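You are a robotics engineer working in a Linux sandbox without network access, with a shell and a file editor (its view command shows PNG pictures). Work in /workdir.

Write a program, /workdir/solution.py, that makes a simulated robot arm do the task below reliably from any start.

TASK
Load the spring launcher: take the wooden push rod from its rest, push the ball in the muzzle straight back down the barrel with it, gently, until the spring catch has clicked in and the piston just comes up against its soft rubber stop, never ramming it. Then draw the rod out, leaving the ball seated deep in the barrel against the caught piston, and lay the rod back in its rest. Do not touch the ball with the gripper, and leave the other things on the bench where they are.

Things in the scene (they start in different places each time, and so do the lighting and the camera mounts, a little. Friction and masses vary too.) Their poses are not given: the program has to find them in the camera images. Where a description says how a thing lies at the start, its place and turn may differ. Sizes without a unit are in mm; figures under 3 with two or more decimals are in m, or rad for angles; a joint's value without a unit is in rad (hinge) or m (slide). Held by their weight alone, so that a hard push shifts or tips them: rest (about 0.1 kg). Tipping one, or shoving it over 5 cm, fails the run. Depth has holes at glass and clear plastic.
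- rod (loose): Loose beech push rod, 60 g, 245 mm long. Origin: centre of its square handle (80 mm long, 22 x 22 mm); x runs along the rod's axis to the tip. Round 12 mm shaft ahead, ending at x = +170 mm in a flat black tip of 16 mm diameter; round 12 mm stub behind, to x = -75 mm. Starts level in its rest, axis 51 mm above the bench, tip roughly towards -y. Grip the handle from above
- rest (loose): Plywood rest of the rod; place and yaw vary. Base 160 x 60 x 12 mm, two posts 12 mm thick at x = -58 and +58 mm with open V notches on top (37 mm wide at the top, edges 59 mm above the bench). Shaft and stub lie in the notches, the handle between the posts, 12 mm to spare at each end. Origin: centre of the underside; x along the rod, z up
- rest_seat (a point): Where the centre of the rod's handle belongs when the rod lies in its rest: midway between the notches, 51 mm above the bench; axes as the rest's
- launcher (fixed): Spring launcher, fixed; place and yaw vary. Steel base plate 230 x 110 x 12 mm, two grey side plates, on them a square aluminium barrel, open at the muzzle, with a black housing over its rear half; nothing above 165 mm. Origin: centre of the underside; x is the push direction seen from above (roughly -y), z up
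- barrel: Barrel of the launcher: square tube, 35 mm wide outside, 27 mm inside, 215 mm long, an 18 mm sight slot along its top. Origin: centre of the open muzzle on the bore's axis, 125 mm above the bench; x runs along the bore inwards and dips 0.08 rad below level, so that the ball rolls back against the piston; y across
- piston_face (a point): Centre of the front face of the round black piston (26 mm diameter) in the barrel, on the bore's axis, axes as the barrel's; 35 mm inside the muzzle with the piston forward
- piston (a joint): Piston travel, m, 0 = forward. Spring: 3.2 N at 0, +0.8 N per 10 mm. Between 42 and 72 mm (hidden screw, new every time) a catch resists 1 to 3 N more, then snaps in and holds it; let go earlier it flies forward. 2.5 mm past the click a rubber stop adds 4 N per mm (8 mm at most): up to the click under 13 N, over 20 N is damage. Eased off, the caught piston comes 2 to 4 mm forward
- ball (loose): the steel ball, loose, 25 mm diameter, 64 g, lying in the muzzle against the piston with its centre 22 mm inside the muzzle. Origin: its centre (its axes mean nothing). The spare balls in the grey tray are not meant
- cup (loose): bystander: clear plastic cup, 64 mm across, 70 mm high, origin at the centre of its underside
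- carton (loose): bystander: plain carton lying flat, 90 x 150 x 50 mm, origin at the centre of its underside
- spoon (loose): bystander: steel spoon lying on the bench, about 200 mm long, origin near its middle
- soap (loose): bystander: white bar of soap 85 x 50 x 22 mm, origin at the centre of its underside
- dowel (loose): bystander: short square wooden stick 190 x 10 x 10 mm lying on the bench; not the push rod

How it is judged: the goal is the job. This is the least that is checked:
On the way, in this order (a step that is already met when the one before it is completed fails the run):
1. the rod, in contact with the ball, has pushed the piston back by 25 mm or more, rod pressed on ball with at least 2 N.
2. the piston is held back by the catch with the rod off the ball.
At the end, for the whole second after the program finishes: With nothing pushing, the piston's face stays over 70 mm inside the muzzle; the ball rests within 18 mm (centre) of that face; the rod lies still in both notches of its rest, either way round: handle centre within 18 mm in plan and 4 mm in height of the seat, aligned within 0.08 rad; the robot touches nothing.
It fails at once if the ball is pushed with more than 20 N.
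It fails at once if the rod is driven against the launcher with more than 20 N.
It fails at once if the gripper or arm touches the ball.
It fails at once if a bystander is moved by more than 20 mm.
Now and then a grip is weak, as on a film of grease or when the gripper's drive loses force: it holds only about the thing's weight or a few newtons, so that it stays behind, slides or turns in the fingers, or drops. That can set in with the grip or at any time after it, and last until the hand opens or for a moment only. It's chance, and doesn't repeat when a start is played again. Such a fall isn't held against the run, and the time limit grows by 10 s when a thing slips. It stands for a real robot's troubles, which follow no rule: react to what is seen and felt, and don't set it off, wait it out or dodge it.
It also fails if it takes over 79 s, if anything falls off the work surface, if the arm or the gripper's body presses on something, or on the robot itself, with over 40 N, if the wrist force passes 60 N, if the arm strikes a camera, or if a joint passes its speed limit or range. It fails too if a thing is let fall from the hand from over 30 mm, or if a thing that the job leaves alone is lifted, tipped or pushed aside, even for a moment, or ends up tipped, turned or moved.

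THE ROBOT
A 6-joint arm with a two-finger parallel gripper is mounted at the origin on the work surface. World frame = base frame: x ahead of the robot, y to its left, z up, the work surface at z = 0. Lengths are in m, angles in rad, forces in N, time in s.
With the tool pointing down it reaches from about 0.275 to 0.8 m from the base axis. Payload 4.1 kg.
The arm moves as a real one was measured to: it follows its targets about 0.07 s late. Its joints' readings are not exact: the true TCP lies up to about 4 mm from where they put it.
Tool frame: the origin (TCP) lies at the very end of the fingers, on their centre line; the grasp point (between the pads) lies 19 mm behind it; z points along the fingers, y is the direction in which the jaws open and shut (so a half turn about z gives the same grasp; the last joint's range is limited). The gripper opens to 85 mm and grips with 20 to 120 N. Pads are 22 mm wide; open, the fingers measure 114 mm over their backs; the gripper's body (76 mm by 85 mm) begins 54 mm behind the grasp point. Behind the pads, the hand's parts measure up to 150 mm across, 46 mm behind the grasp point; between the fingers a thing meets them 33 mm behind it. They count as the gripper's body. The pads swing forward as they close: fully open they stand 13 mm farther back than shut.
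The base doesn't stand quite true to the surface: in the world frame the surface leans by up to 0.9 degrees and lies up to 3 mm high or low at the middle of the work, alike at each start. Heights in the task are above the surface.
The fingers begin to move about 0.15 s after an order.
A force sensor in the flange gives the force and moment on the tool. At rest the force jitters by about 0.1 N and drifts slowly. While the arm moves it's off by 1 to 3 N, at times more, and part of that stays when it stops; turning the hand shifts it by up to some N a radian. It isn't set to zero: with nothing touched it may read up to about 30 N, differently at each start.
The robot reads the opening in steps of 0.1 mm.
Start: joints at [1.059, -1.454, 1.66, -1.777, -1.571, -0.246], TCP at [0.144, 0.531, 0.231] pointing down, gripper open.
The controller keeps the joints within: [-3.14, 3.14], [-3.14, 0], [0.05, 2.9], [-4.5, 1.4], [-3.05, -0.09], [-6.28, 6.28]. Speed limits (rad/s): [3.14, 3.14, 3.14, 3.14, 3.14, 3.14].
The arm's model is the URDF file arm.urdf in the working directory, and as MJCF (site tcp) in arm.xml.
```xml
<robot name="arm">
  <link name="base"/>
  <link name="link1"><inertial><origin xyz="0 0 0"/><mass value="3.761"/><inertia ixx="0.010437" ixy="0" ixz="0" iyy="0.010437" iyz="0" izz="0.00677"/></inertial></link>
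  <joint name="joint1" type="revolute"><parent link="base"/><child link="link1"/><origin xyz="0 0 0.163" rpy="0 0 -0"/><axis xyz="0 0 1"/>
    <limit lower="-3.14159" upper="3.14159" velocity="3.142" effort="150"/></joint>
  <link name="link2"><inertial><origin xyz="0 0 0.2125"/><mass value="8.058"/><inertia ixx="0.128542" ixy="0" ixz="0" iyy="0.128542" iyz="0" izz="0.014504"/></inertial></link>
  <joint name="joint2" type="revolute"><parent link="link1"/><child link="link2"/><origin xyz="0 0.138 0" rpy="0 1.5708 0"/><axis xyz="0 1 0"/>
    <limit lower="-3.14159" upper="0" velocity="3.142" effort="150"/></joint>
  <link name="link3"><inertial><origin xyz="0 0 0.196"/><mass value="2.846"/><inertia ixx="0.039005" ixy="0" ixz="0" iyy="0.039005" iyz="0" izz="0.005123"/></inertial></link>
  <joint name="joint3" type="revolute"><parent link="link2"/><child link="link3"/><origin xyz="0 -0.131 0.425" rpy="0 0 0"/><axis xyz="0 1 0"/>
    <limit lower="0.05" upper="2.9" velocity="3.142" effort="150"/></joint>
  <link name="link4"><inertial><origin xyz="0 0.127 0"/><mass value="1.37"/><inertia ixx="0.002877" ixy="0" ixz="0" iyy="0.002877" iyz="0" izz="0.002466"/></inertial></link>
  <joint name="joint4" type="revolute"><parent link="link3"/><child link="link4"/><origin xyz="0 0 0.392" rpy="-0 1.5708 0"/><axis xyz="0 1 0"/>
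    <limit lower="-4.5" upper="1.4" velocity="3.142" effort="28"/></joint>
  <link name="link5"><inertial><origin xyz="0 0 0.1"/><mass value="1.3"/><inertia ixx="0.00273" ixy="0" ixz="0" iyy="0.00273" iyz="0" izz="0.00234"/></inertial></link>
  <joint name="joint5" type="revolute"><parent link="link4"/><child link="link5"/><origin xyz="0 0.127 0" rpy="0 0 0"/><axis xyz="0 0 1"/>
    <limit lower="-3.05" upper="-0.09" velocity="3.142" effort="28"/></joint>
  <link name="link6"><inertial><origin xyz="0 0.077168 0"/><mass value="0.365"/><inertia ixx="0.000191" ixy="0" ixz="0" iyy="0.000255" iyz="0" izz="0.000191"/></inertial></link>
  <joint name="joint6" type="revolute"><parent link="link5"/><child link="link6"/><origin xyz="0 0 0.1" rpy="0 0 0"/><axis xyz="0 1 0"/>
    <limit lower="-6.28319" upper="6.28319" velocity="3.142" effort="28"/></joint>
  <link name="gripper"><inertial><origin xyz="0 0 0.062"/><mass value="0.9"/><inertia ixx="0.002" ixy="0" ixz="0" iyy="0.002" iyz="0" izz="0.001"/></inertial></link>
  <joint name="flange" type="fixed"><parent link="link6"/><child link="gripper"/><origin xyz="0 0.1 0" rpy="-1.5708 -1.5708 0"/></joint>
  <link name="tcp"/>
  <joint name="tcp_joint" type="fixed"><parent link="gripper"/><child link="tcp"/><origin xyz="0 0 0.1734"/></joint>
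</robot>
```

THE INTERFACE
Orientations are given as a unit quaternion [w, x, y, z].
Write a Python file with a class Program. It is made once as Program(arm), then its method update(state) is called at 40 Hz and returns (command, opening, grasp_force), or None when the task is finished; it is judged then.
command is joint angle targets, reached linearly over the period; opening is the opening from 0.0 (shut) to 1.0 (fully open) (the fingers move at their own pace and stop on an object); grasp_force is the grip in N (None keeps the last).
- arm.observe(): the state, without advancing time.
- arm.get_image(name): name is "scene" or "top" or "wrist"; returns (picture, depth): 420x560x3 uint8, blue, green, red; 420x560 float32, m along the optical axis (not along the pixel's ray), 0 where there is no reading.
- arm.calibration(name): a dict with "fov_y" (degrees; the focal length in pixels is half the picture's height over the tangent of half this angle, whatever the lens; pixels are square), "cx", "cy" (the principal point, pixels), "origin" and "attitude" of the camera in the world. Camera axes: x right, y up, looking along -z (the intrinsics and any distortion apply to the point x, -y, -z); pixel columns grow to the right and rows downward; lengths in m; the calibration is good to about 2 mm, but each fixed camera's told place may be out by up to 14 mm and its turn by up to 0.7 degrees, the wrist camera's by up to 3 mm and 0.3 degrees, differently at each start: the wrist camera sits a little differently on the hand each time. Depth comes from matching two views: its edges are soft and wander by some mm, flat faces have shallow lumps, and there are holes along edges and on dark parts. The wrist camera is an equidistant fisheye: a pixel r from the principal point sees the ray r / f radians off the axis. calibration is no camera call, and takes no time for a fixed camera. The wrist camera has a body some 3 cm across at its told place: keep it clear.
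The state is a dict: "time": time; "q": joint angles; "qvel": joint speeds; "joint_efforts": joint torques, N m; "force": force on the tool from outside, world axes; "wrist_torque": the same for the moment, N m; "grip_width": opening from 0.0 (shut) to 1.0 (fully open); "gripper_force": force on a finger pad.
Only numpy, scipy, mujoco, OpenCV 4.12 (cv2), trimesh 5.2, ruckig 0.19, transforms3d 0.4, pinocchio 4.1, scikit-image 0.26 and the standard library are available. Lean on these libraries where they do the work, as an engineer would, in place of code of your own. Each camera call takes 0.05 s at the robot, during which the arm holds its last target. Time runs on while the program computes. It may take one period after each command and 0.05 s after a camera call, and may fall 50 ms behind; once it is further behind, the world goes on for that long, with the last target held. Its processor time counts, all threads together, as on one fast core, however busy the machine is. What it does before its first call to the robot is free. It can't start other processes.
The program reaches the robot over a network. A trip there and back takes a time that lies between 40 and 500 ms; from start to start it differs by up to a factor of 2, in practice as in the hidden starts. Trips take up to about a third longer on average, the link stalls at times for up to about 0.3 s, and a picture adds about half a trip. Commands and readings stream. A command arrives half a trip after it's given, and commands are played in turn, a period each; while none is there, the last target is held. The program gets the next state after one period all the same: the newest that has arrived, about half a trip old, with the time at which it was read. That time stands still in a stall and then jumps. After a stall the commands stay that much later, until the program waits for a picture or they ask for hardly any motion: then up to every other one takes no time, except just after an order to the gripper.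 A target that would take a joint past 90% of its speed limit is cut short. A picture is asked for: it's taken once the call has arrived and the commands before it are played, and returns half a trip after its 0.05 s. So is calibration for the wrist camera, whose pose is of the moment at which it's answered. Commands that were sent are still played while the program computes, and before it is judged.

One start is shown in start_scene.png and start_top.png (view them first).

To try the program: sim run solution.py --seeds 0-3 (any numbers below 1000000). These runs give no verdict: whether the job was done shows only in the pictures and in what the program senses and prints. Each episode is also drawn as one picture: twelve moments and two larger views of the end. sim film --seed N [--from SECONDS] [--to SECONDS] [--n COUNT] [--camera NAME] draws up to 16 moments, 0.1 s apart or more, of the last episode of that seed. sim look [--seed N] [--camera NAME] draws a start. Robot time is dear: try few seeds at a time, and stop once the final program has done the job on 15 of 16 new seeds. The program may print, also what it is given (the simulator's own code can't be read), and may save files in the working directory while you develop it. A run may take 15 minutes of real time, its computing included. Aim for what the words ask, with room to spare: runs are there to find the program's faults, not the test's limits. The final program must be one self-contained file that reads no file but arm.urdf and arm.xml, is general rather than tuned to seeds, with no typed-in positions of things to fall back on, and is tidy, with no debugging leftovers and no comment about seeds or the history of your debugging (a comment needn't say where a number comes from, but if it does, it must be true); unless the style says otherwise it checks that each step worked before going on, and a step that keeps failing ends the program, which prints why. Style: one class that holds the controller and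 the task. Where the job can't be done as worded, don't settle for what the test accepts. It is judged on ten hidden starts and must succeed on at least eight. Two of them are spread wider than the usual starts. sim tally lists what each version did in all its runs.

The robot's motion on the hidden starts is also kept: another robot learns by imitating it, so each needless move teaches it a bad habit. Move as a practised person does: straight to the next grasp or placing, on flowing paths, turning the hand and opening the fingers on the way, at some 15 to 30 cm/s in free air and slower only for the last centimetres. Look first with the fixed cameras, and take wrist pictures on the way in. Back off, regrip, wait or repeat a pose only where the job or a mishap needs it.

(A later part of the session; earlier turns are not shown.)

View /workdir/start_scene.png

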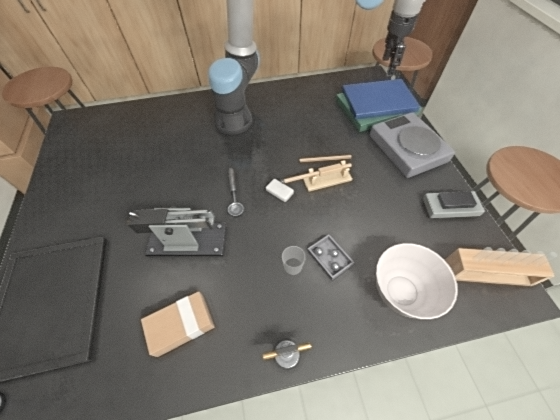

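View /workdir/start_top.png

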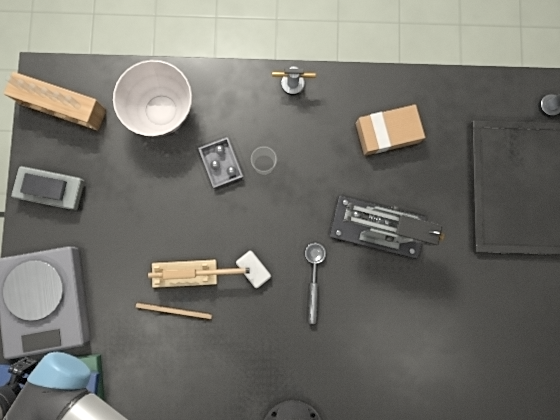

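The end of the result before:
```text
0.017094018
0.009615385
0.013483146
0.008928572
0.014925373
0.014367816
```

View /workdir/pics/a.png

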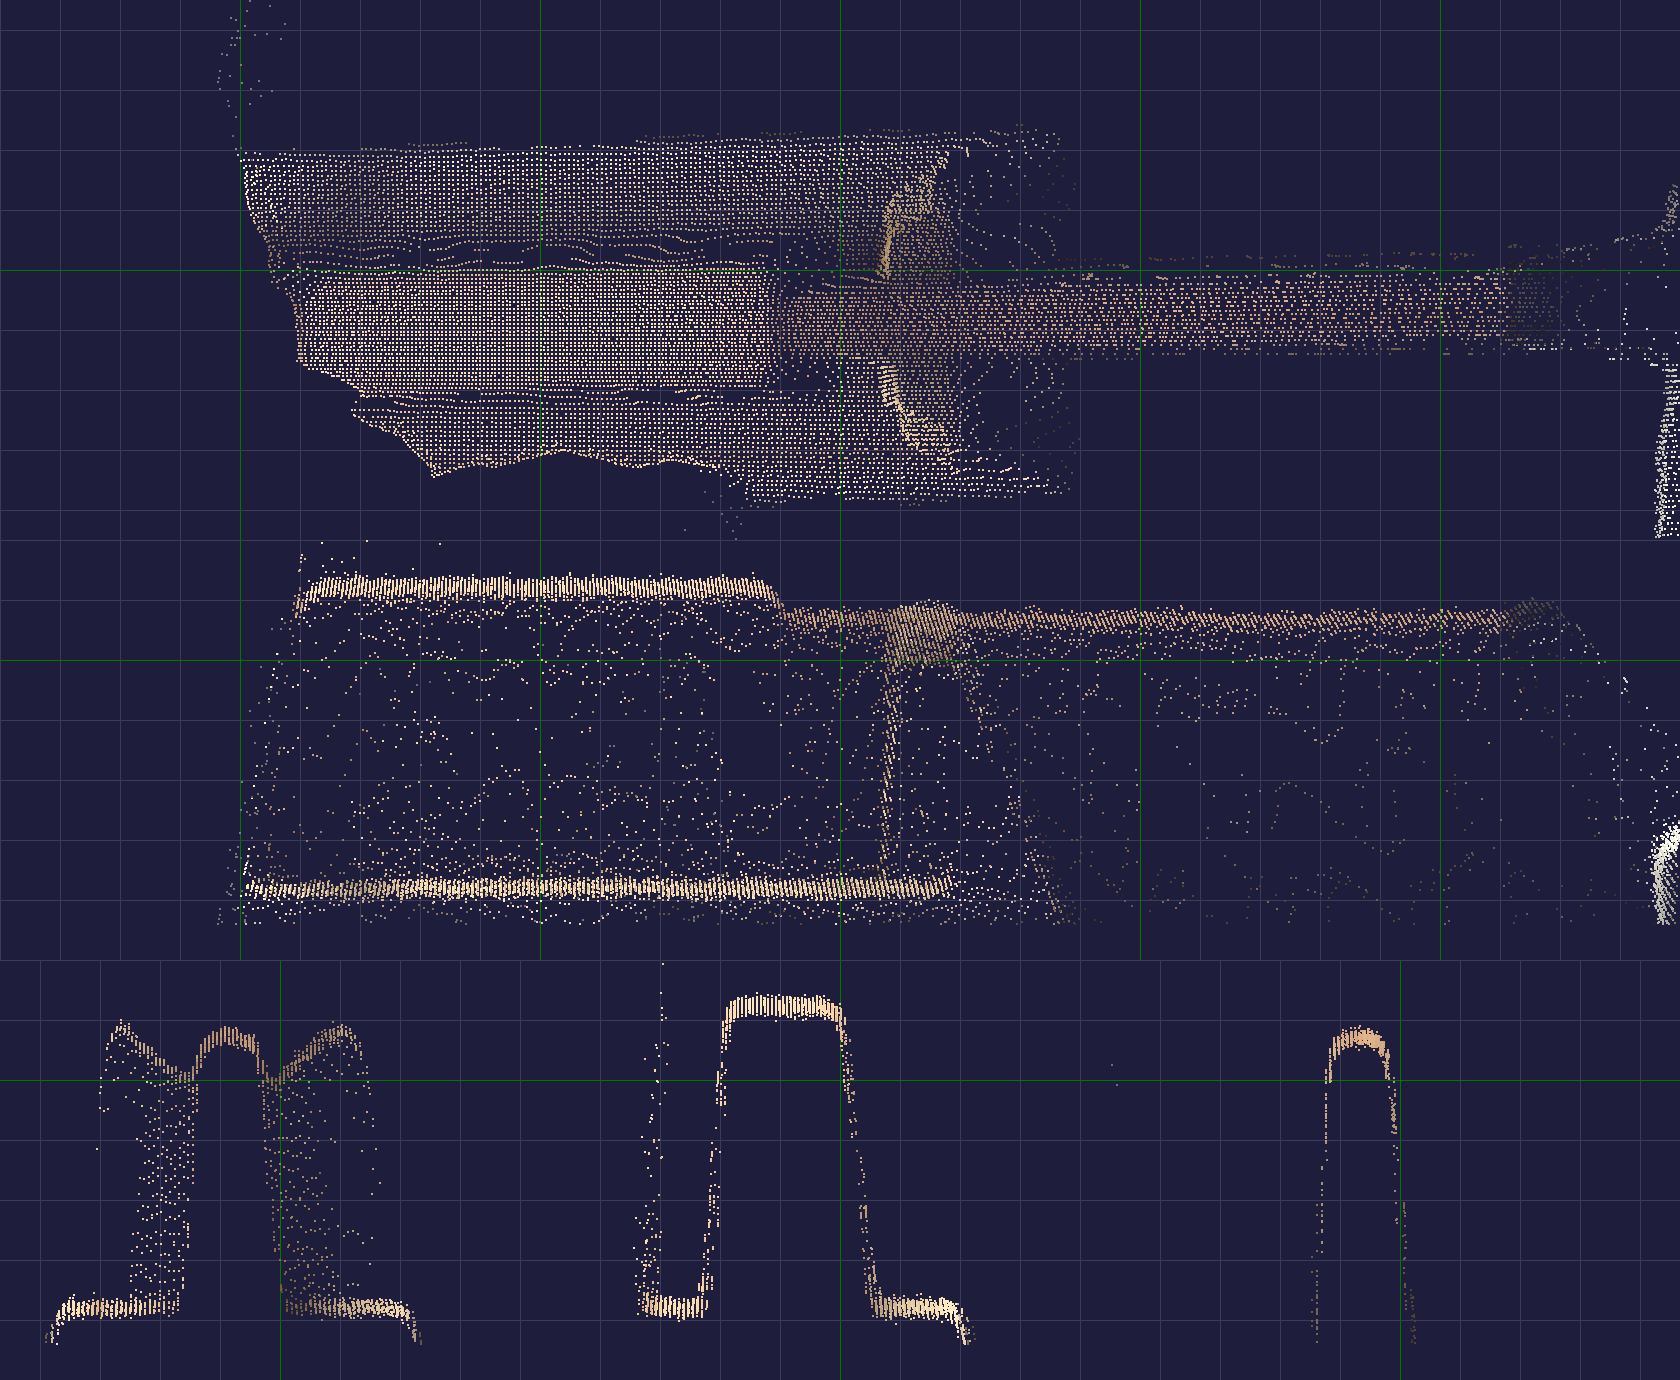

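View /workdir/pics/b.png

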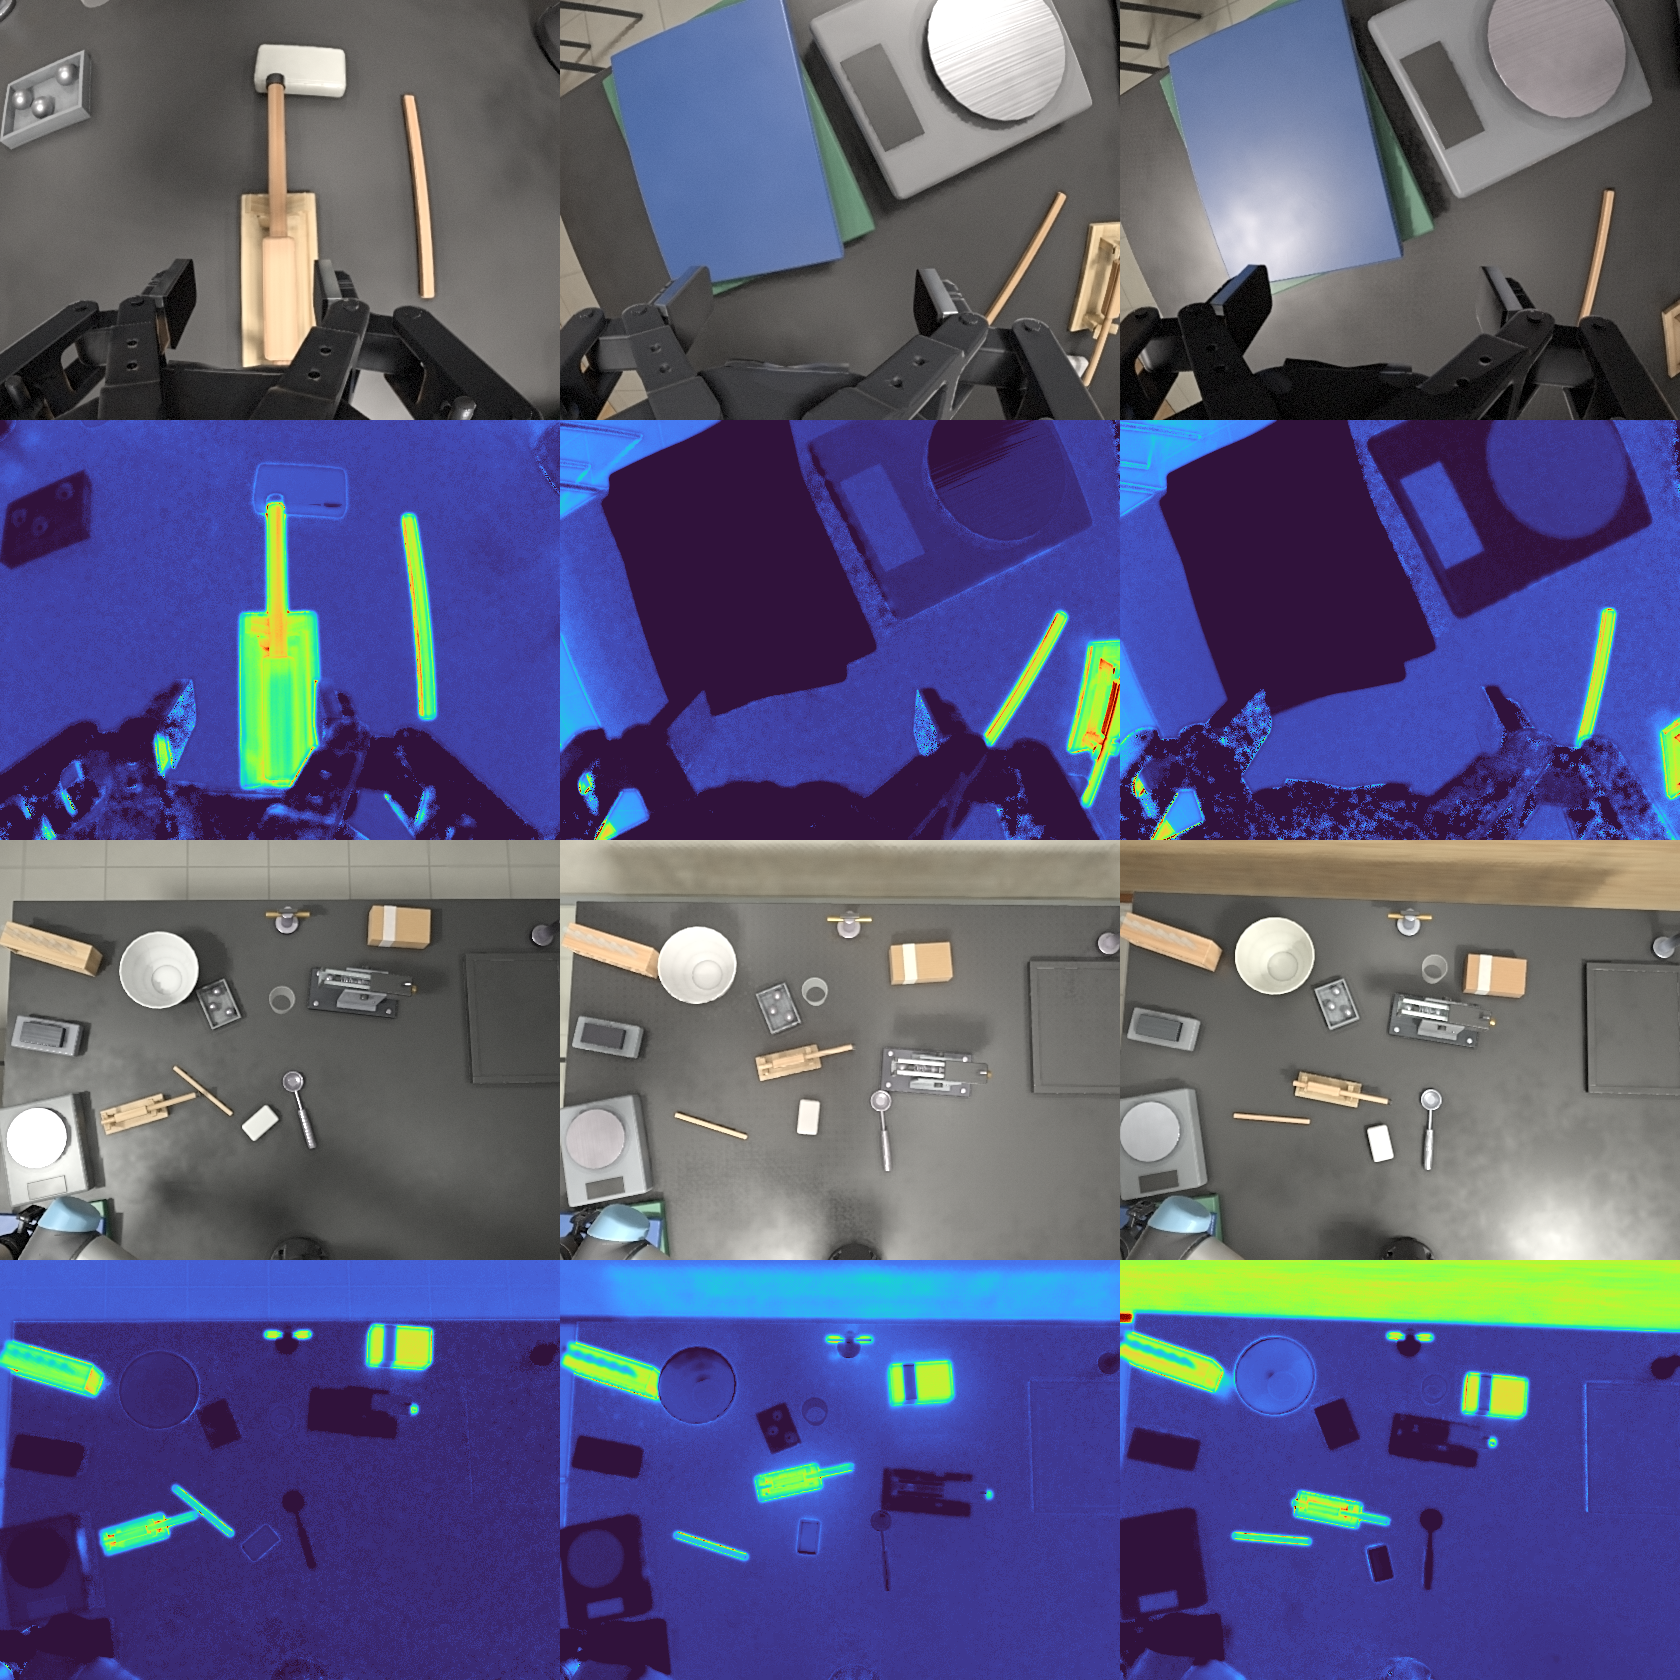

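```bash
cd /workdir; cat > solution.py <<'E'
"""Load the spring launcher with the push rod, then lay the rod back in its rest.

Poses are 4x4 matrices in the world frame. The hand frame is the tool frame turned
over: origin at the TCP, x towards the wrist camera, z back along the fingers.
Lengths are in m, angles in rad, forces in N.
"""
from types import SimpleNamespace

import cv2
import mujoco
import numpy as np
from numpy.linalg import inv, norm
from scipy.optimize import least_squares
from scipy.signal import windows
from scipy.spatial.transform import Rotation

PERIOD = 0.025
FAST, SLOW, TURN_RATE = 0.28, 0.06, 1.3
BLEND = 0.45                    # s over which a path's corners and ends are rounded

MAX_OPENING = 0.085
GRIP_FORCE = 60.0
READY_WIDTH = 0.046             # jaw gap for going round the handle
LEAN = np.radians(30)           # the hand leans back so that its camera sees the rod's tip
GRIP_AT = 0.018                 # along the handle, near the rod's balance point
GRIP_DEPTH = 0.015              # of the rod's axis behind the TCP

HANDLE_WIDTH = 0.022
TIP = 0.170
SEAT_HEIGHT = 0.051
MUZZLE_HEIGHT = 0.125
DIP = 0.08
BALL_FRONT = 0.0095             # inside the muzzle, with the piston forward
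PRELOAD, SPRING_RATE = 3.2, 80.0

X, Y, Z, YAW, PITCH, ROLL = range(6)


def pose(x=0.0, y=0.0, z=0.0, yaw=0.0, pitch=0.0, roll=0.0):
    matrix = np.eye(4)
    matrix[:3, :3] = Rotation.from_euler("ZYX", [yaw, pitch, roll]).as_matrix()
    matrix[:3, 3] = x, y, z
    return matrix


def coordinates(matrix):
    """Inverse of pose(). Yaw is cut at +y, away from where the rod normally points."""
    yaw, pitch, roll = Rotation.from_matrix(matrix[:3, :3]).as_euler("ZYX")
    return np.r_[matrix[:3, 3], yaw - 2 * np.pi * (yaw > np.pi / 2), pitch, roll]


def pose_along(origin, direction, up):
    """The pose whose x is `direction` and whose z is as near `up` as that allows."""
    forward = direction / norm(direction)
    left = np.cross(up, forward)
    left /= norm(left)
    matrix = np.eye(4)
    matrix[:3] = np.c_[forward, left, np.cross(forward, left), origin]
    return matrix


def seen_from(frame, points):
    return (points - frame[:3, 3]) @ frame[:3, :3]


def thinned(points, spacing):
    """One point per cube of the given size."""
    cells = np.floor(points / spacing).astype(np.int64) @ [1, 1 << 20, 1 << 40]
    return points[np.unique(cells, return_index=True)[1]]


# Shapes, as signed distances of points given in the thing's own frame.

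def solid(*excesses):
    """Signed distance to a solid, from how far a point lies beyond each pair of its faces."""
    excess = np.stack(excesses)
    return norm(np.maximum(excess, 0), axis=0) + np.minimum(excess.max(axis=0), 0)


def beyond(value, low, high):
    return np.maximum(low - value, value - high)


def rod_shape(points):
    x, y, z = points.T
    handle = solid(abs(x) - 0.040, abs(y) - 0.011, abs(z) - 0.011)
    shaft = solid(beyond(x, -0.075, 0.161), np.hypot(y, z) - 0.006)
    return np.minimum(handle, shaft)


def rest_shape(points):
    x, y, z = abs(points.T[0]), abs(points.T[1]), points.T[2]
    base = solid(x - 0.080, y - 0.030, beyond(z, 0.0, 0.012))
    stem = solid(beyond(x, 0.052, 0.064), y - 0.008, beyond(z, 0.0, 0.044))
    arm = solid(beyond(x, 0.052, 0.064), y - 0.019, beyond(z - 0.8 * y, 0.036, 0.044))
    return np.minimum(base, np.minimum(stem, arm))


def barrel_shape(points):
    x, y, z = points.T
    tube = solid(beyond(x, 0.0, 0.215), abs(y) - 0.0175, abs(z) - 0.0175)
    collar = solid(beyond(x, 0.0, 0.008), abs(y) - 0.0215, abs(z) - 0.0215)
    bore = solid(abs(y) - 0.0135, abs(z) - 0.0135)
    slot = solid(abs(y) - 0.009, -z)
    return np.maximum(np.minimum(tube, collar), -np.minimum(bore, slot))


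def scan(shape, points, guess, shifts, tolerance):
    """The best of the given shifts of a shape over the points, and its cost."""
    local = seen_from(guess, points)
    distance = shape((local - shifts[:, None]).reshape(-1, 3)).reshape(len(shifts), -1)
    cost = (np.minimum(abs(distance), tolerance) ** 2).mean(axis=1)
    return guess @ pose(*shifts[cost.argmin()]), cost.min()


def fit(shape, points, guess, free, tolerance):
    """Refine the `free` coordinates of a shape's pose, ignoring stray points."""
    local = seen_from(guess, points)
    select = np.eye(6)[free] * [1, 1, 1, 10, 10, 50]
    result = least_squares(lambda v: shape(seen_from(pose(*v @ select), local)), np.zeros(len(free)),
                           loss="cauchy", f_scale=tolerance, x_scale=0.003, ftol=1e-3, gtol=None, max_nfev=20)
    return guess @ pose(*result.x @ select)


def grid(reach_x, reach_y, step):
    x, y = np.mgrid[-reach_x:reach_x + step / 2:step, -reach_y:reach_y + step / 2:step]
    return np.c_[x.ravel(), y.ravel(), np.zeros(x.size)]


class Program:
    def __init__(self, arm):
        self.model = mujoco.MjModel.from_xml_path("arm.xml")
        self.data = mujoco.MjData(self.model)
        self.random = np.random.default_rng(0)
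        self.arm = arm
        self.state = arm.observe()
        self.q = np.array(self.state["q"])
        self.opening = 1.0
        self.cameras = {}
        self.bench = np.zeros(3)        # z = bench . (x, y, 1)
        self.barrel = self.rest = self.hold = None
        self.loaded = False
        self.steps = self._task()

    def update(self, state):
        self.state = state
        try:
            next(self.steps)
        except StopIteration:
            return None
        except RuntimeError as reason:
            print(f"Giving up: {reason}")
            return None
        return self.q, self.opening, GRIP_FORCE

    # ---- task

    def _task(self):
        rod = self._survey()
        self.opening = READY_WIDTH / MAX_OPENING
        self.hold = pose(z=GRIP_DEPTH, pitch=LEAN) @ pose(x=-GRIP_AT)
        yield from self._move((rod @ pose(x=-0.025, z=0.085) @ inv(self.hold), FAST))
        view = self._look("wrist")
        coarse, rod = rod, self._find_rod(view.points[view.wood & (view.height > 0.03)], view.noise)
        self.barrel[:3, 3] += rod[:3, 3] - coarse[:3, 3]
        self.rest = self._upright(rod[:3, 3], 0.0, rod[:3, 0])
        print("rod", coordinates(rod), coordinates(coarse))
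        self._fit_rest(view, rod)
        grip = rod @ inv(self.hold)
        yield from self._move((rod @ pose(z=0.02) @ inv(self.hold), FAST), (grip, SLOW))
        self.opening = 0.0
        yield from self._wait(0.8)
        print("width", self._width())
        look = self.barrel @ pose(pitch=-DIP) @ pose(-0.195, 0.03, 0.06, pitch=-0.15) @ inv(self.hold)
        yield from self._move((pose(z=0.015) @ grip, 0.1), (pose(z=0.09) @ grip, FAST), (look, FAST))
        view = self._look("wrist")
        self._fit_hold(view)
        self._fit_barrel(view)
        yield from self._move((self._tip_at(-0.025), 0.18), (self._tip_at(-0.008), SLOW))
        yield from self._wait(0.4)
        self._look("wrist")
        yield from self._wait(0.2)
        zero = self.state["force"].copy()
        depth = -0.008
        force = 0
        while depth < 0.088:
            travel = self._tip_depth() - BALL_FRONT
            force += 0.5 * (-(self.state["force"] - zero) @ self.barrel[:3, 0] - force)
            if force > PRELOAD + SPRING_RATE * max(travel, 0) + 4.5:
                break
            depth += PERIOD * (0.02 if travel < 0.025 else 0.005)
            self._aim(self._tip_at(depth))
            yield
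        print("stop", depth, force)
        yield from self._wait(0.5)
        yield from self._move((self._tip_at(depth - 0.01), 0.01))
        yield from self._wait(0.3)
        yield from self._move((self._tip_at(-0.03), 0.1), (look, FAST))
        view = self._look("wrist")
        self._fit_hold(view)
        seat = self.rest @ pose(z=SEAT_HEIGHT)
        yield from self._move((seat @ pose(z=0.09) @ inv(self.hold), FAST), (seat @ pose(z=0.06) @ inv(self.hold), FAST))
        view = self._look("wrist")
        self._fit_hold(view)
        self._fit_rest(view, view.hand @ self.hold)
        seat = self.rest @ pose(z=SEAT_HEIGHT)
        yield from self._move((seat @ pose(z=0.015) @ inv(self.hold), FAST), (seat @ pose(z=0.001) @ inv(self.hold), 0.04))
        self.opening = READY_WIDTH / MAX_OPENING
        yield from self._wait(0.5)
        yield from self._move((seat @ pose(x=-0.025, z=0.085) @ inv(self.hold), FAST))
        view = self._look("wrist")
        rod = self._find_rod(view.points[view.wood & (view.height > 0.03)], view.noise)
        print("end", coordinates(inv(seat) @ rod))

    def _tip_at(self, depth):
        """The hand pose that puts the rod on the bore's axis with its tip at `depth`."""
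        return self.barrel @ pose(x=depth - TIP) @ inv(self.hold)

    def _tip_depth(self):
        return (inv(self.barrel) @ self._hand(self.state["q"]) @ self.hold @ [TIP, 0, 0, 1])[0]

    # ---- perception

    def _look(self, name):
        """Take a picture: world points, their heights over the bench, and which are wood."""
        if name not in self.cameras:
            self.cameras[name] = self._calibrate(name)
        camera = self.cameras[name]
        picture, depth = self.arm.get_image(name)
        self.state = self.arm.observe()
        hand = self._hand(self.state["q"])
        on_hand = name == "wrist"
        valid = depth > 0
        if on_hand:
            valid &= cv2.morphologyEx(depth, cv2.MORPH_GRADIENT, np.ones((3, 3), np.uint8)) < 0.025 * depth
        eye = hand @ camera.pose if on_hand else camera.pose
        points = (camera.rays[valid] * depth[valid, None]) @ eye[:3, :3].T + eye[:3, 3]
        bench = self._fit_bench(points[::23])
        height = points[:, 2] - points[:, :2] @ bench[:2] - bench[2]
        if on_hand:
            self.bench = bench
        else:
            points[:, 2] = height + points[:, :2] @ self.bench[:2] + self.bench[2]
        blue, green, red = picture[valid].astype(np.float32).T
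        wood = (red - blue > 0.045 * (red + green + blue + 30)) & (red > 50)
        return SimpleNamespace(points=points, height=height, wood=wood, hand=hand,
                               noise=0.001 if on_hand else 0.003)

    def _calibrate(self, name):
        """A camera's pixel rays and its pose, in the hand frame for the wrist camera."""
        told = self.arm.calibration(name)
        focal = 210 / np.tan(np.radians(told["fov_y"]) / 2)
        row, column = np.mgrid[:420, :560]
        across = np.dstack([column - told["cx"], told["cy"] - row]) / focal
        eye = pose(*told["origin"])
        eye[:3, :3] = Rotation.from_quat(told["attitude"], scalar_first=True).as_matrix()
        if name == "wrist":
            angle = np.maximum(norm(across, axis=2, keepdims=True), 1e-9)
            across *= np.tan(angle) / angle
            eye = inv(self._hand(self.arm.observe()["q"])) @ eye
        return SimpleNamespace(rays=np.dstack([across, np.full(row.shape, -1.0)]), pose=eye)

    @staticmethod
    def _fit_bench(points):
        points = points[abs(points[:, 2]) < 0.04]
        if len(points) < 200:
            raise RuntimeError("the bench is not in the picture")
        terms = np.c_[points[:, :2], np.ones(len(points))]
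        plane = np.array([0, 0, np.median(points[:, 2])])
        for band in (0.012, 0.008, 0.005, 0.003, 0.003):
            near = abs(terms @ plane - points[:, 2]) < band
            plane = np.linalg.lstsq(terms[near], points[near, 2], rcond=None)[0]
        return plane

    def _up(self):
        normal = np.r_[-self.bench[:2], 1.0]
        return normal / norm(normal)

    def _height(self, point):
        return point[2] - self.bench @ [point[0], point[1], 1.0]

    def _upright(self, place, height, heading):
        """A pose square to the bench, `height` above it at `place`."""
        up = self._up()
        return pose_along(place + up * (height - self._height(place)), heading - up * (up @ heading), up)

    def _survey(self):
        """Find the barrel and the rod roughly, with a fixed camera."""
        view = self._look("top")
        self.barrel = self._find_barrel(view)
        return self._find_rod(view.points[view.wood & (view.height > 0.03) & (view.height < 0.075)], view.noise)

    def _find_barrel(self, view):
        """The barrel is the long, narrow thing at its height; the muzzle is its +y end."""
        cell = 0.005
        points = view.points[(view.height > 0.118) & (view.height < 0.17) & (norm(view.points[:, :2], axis=1) < 1)]
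        index = tuple(((points[:, :2] + 1) / cell).astype(int).T)
        occupied = np.zeros((400, 400), np.uint8)
        occupied[index] = 1
        labels = cv2.connectedComponents(cv2.dilate(occupied, np.ones((2, 2), np.uint8)))[1][index]
        for label in np.argsort(-np.bincount(labels)):
            blob = thinned(points[labels == label] * [1, 1, 0], cell)
            if len(blob) < 150:
                continue
            axis = np.linalg.svd(blob - blob.mean(axis=0), full_matrices=False)[2][0]
            frame = pose_along(blob.mean(axis=0), -axis * np.sign(axis[1]), [0, 0, 1])
            low, high = np.percentile(seen_from(frame, blob), [0.5, 99.5], axis=0)
            if 0.19 < high[0] - low[0] < 0.27 and high[1] - low[1] < 0.1:
                muzzle = (frame @ pose(x=low[0]))[:3, 3]
                return self._upright(muzzle, MUZZLE_HEIGHT, frame[:3, 0]) @ pose(pitch=DIP)
        return None

    def _fit_barrel(self, view):
        guess = self._upright(self.barrel[:3, 3], MUZZLE_HEIGHT, self.barrel[:3, 0]) @ pose(pitch=DIP)
        points = view.points[(view.height > 0.1) & (view.height < 0.152) & ~view.wood]
        x, y, _ = seen_from(guess, points).T
        points = thinned(points[(x > -0.03) & (x < 0.1) & (abs(y) < 0.045)], 0.0015)
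        guess, _ = scan(barrel_shape, points[::8], guess, grid(0.021, 0.021, 0.003), 0.003)
        for _ in range(2):
            near = points[abs(barrel_shape(seen_from(guess, points))) < 0.003]
            guess = fit(barrel_shape, near, guess, [X, Y, Z, YAW], view.noise / 2)
        print("barrel", coordinates(inv(self.barrel) @ guess), self._height(guess[:3, 3]), len(points), len(near))
        self.barrel = guess

    def _fit_rest(self, view, rod):
        guess = self._upright(self.rest[:3, 3], 0.0, self.rest[:3, 0])
        points = thinned(view.points[view.wood & (view.height > 0.008) & (view.height < 0.062)], 0.002)
        points = points[(rod_shape(seen_from(rod, points)) > 0.003) & (rest_shape(seen_from(guess, points)) < 0.02)]
        guess, _ = scan(rest_shape, points[::5], guess, grid(0.012, 0.012, 0.003), 0.003)
        guess = fit(rest_shape, points, guess, [X, Y, YAW], view.noise)
        print("rest", coordinates(inv(self.rest) @ guess), len(points))
        self.rest = guess

    def _fit_hold(self, view):
        points = seen_from(view.hand, view.points[view.wood & (view.height > 0.07)])
        points = points[(abs(points[:, 1]) < 0.016) & (norm(points, axis=1) < 0.25)]
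        hold = self._find_rod(points, view.noise, up=[0, 0, 1])
        print("hold", coordinates(inv(self.hold) @ hold))
        self.hold = hold

    def _find_rod(self, points, noise, up=None):
        """The rod's pose among wooden points: try the likeliest slender lines, each way round."""
        up = self._up() if up is None else up
        coarse = thinned(points, 0.004)
        if len(coarse) < 30:
            return None
        first, second = coarse[self.random.integers(len(coarse), size=(2, 4000))]
        length = norm(second - first, axis=1)
        usable = np.flatnonzero((length > 0.05) & (length < 0.22))[:400]
        middle, axis = (first + second)[usable] / 2, (second - first)[usable] / length[usable, None]
        along = coarse @ axis.T - (middle * axis).sum(axis=1)
        away = (coarse ** 2).sum(axis=1)[:, None] - 2 * coarse @ middle.T + (middle ** 2).sum(axis=1) - along ** 2
        core = (abs(along) < 0.16) & (away < 0.011 ** 2)
        crowd = (abs(along) < 0.16) & (away > 0.018 ** 2) & (away < 0.03 ** 2)
        best = (core.sum(axis=0) - crowd.sum(axis=0)).argmax()
        line = pose_along(middle[best], axis[best], up)
        x, y, z = seen_from(line, points).T
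        near = thinned(points[(abs(x) < 0.25) & (np.hypot(y, z) < 0.02)], 0.002)
        centre = coarse[core[:, best]].mean(axis=0)
        axis = np.linalg.svd(coarse[core[:, best]] - centre, full_matrices=False)[2][0]
        results = []
        for sign in (1, -1):
            rod = pose_along(centre, sign * axis, up) @ pose(x=-0.04, z=-0.006)
            for reach, step, tolerance in ((0.1, 0.005, 0.006), (0.02, 0.001, 2.5 * noise)):
                rod, _ = scan(rod_shape, near[::3], rod, grid(reach, 0, step), tolerance)
                rod = fit(rod_shape, near, rod, [X, Y, Z, YAW, PITCH], tolerance / 2.5)
            results.append((np.minimum(abs(rod_shape(seen_from(rod, near))), 3 * noise).mean(), rod))
        cost, rod = min(results, key=lambda result: result[0])
        return pose_along(rod[:3, 3], rod[:3, 0], up)

    # ---- motion

    def _hand(self, q):
        self.data.qpos[:] = q
        mujoco.mj_kinematics(self.model, self.data)
        matrix = np.eye(4)
        matrix[:3] = np.c_[self.data.site_xmat[0].reshape(3, 3) * [1, -1, -1], self.data.site_xpos[0]]
        return matrix

    def _aim(self, target):
        """Set the joint targets for a hand pose near the present one."""
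        q, jacobian = self.q.copy(), np.zeros((6, 6))
        for _ in range(12):
            hand = self._hand(q)
            turn = Rotation.from_matrix(target[:3, :3] @ hand[:3, :3].T).as_rotvec()
            error = np.r_[target[:3, 3] - hand[:3, 3], turn]
            if norm(error) < 1e-6:
                break
            mujoco.mj_comPos(self.model, self.data)
            mujoco.mj_jacSite(self.model, self.data, jacobian[:3], jacobian[3:], 0)
            q += np.linalg.solve(jacobian, error)
        low, high = self.model.jnt_range.T
        if norm(error) > 1e-4 or (q < low + 0.02).any() or (q > high - 0.02).any():
            raise RuntimeError("the arm cannot reach where it has to go")
        self.q = q

    def _move(self, *legs):
        """Flow through legs of (hand pose, speed) and come to rest at the last."""
        knots, times = [coordinates(self._hand(self.q))], [0.0]
        for target, speed in legs:
            knots.append(coordinates(target))
            change = knots[-1] - knots[-2]
            times.append(times[-1] + max(norm(change[:3]) / speed, norm(change[3:]) / TURN_RATE, 1e-3))
        window = windows.hann(round(BLEND / PERIOD))[1:-1]
        ticks = np.arange(2 - len(window), np.ceil(times[-1] / PERIOD) + len(window)) * PERIOD
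        path = [np.convolve(np.interp(ticks, times, values), window / window.sum(), "valid")
                for values in np.transpose(knots)]
        for point in np.transpose(path):
            self._aim(pose(*point))
            yield

    def _wait(self, seconds):
        for _ in range(round(seconds / PERIOD)):
            yield

    def _width(self):
        return self.state["grip_width"] * MAX_OPENING
E
cat > dev/log_tail.py <<'E'

import pickle as _pk, os as _os, time as _time
np.set_printoptions(precision=4,suppress=True,linewidth=170)
_Base=Program
class _Spy:
    def __init__(s,arm): s.a=arm; s.rec=[]; s.cal={}
    def observe(s): return s.a.observe()
    def calibration(s,n):
        c=s.a.calibration(n); s.cal[n]=(c,s.a.observe()); return c
    def get_image(s,n):
        im=s.a.get_image(n); s.rec.append([n,im,s.a.observe(),s.p.snap()]); return im
class Program(_Base):
    def __init__(s,arm):
        s.spy=_Spy(arm); s.spy.p=s; s.log=[]
        super().__init__(s.spy)
        s.name='/workdir/data/r%03d_%d.pkl'%(len(_os.listdir('/workdir/data')),int(abs(s.state['force'][0])*100)); print(s.name)
    def snap(s):
        return {k:(v.copy() if isinstance(v,np.ndarray) else v) for k,v in vars(s).items() if k in('barrel','rest','hold','bench','loaded','opening','q')}
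    def where(s):
        g=s.steps;n=[]
        while g is not None and hasattr(g,'gi_code'): n.append(g.gi_code.co_name);g=g.gi_yieldfrom
        return '/'.join(n)
    def dump(s): _pk.dump(dict(log=s.log,pics=s.spy.rec,cal=s.spy.cal),open(s.name,'wb'))
    def update(s,st):
        try: r=super().update(st)
        except Exception:
            import traceback; print(traceback.format_exc()); r=None
        s.log.append((st,s.snap(),s.where()))
        if r is None: s.dump()
        return s.tamper(r) if r is not None else None
    def tamper(s,r): return r
E
cat > dev/off.py <<'E'
import sys,pickle,time;sys.path.insert(0,'/workdir')
from solution import *
np.set_printoptions(precision=4,suppress=True,linewidth=170)
class Fake:
    def __init__(s,st): s.st=st;s.im={};s.cal={}
    def observe(s): return s.st
    def get_image(s,n): return s.im[n]
    def calibration(s,n): return s.cal[n]
E
cat > dev/t1.py <<'E'
from off import *
for k in range(10):
    d=pickle.load(open(f'data/g{k}.pkl','rb'));a=Fake(d['st'])
    for c in('top','scene'): a.im[c],a.cal[c]=d[c]
    p=Program(a);t=time.process_time();rod=p._survey();print(coordinates(rod),coordinates(p.barrel),round(time.process_time()-t,3))
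pics,log=pickle.load(open('data/e10.pkl','rb'))
d=pickle.load(open(f'data/g0.pkl','rb'));a=Fake(d['st']);a.im['top'],a.cal['top']=d['top'];p=Program(a);p._survey()
for i in (1,2,4,5,6):
    _,a.im['wrist'],a.cal['wrist'],a.st,_=pics[i];t=time.process_time();v=p._look('wrist');t1=time.process_time()
    if i==1:
        rod=p._find_rod(v.points[v.wood&(v.height>.03)],v.noise);print(coordinates(rod),p._height(rod[:3,3]));p.rest=p._upright(rod[:3,3],0,rod[:3,0]);p._fit_rest(v,rod)
    else: p._fit_barrel(v)
    print(t1-t,time.process_time()-t1)
E
OMP_NUM_THREADS=1 OPENBLAS_NUM_THREADS=1 python3 dev/t1.py
```

```text
[ 0.3857  0.3659  0.0475 -1.4225  0.033   0.    ] [ 0.5296 -0.1899  0.125  -1.8423  0.08    0.    ] 0.105
[ 0.4381  0.3027  0.0464 -1.5515  0.0239 -0.    ] [ 0.6016 -0.133   0.125  -1.6167  0.08    0.    ] 0.091
[ 0.473   0.3201  0.0479 -1.796   0.0437  0.    ] [ 0.6151 -0.1373  0.125  -1.8447  0.08    0.    ] 0.078
[ 0.5076  0.2561  0.0456 -1.8015  0.0233  0.    ] [ 0.5047 -0.1057  0.125  -1.6385  0.08    0.    ] 0.068
[ 0.387   0.4019  0.0466 -1.3087  0.0342 -0.    ] [ 0.7001 -0.0601  0.125  -1.7167  0.08    0.    ] 0.094
[ 0.5078  0.4059  0.0486 -1.2115  0.0549  0.    ] [ 0.5797 -0.0907  0.125  -1.8385  0.08    0.    ] 0.077
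[ 0.5204  0.1579  0.0479 -1.3401  0.0525  0.    ] [ 0.5046 -0.0896  0.125  -1.6475  0.08    0.    ] 0.1
[ 0.443   0.2211  0.0484 -1.753   0.0379 -0.    ] [ 0.6408  0.0299  0.125  -1.7204  0.08    0.    ] 0.075
[ 0.4063  0.3502  0.0475 -1.2389  0.0363  0.    ] [ 0.6582 -0.1366  0.125  -1.4467  0.08   -0.    ] 0.099
[ 0.5086  0.1985  0.0477 -1.5624  0.0376  0.    ] [ 0.5351 -0.111   0.125  -1.7238  0.08    0.    ] 0.078
[ 0.3783  0.3608  0.0486 -1.4197  0.0041  0.0109] 0.05148809878493201
rest [ 0.0054 -0.0026  0.      0.0243  0.      0.    ] 1546
0.022452118999999993 0.0444663970000001
barrel [ 0.0008 -0.0023 -0.003   0.019   0.0072  0.0095] 0.1258875245490852 2080 1241
0.01212467500000014 0.0172165569999998
barrel [-0.0009 -0.0024  0.0005 -0.0128 -0.0003 -0.0004] 0.12603892382363688 3020 1790
0.01376305500000008 0.01657260599999999
barrel [ 0.     -0.0018 -0.0004  0.0403 -0.0003  0.0007] 0.12582579667388533 2779 1408
0.011900144999999807 0.01443208500000015
barrel [ 0.      0.0041 -0.0005 -0.045  -0.0001 -0.0055] 0.12573098120161952 2284 1221
0.01206606499999996 0.01569773600000013
```

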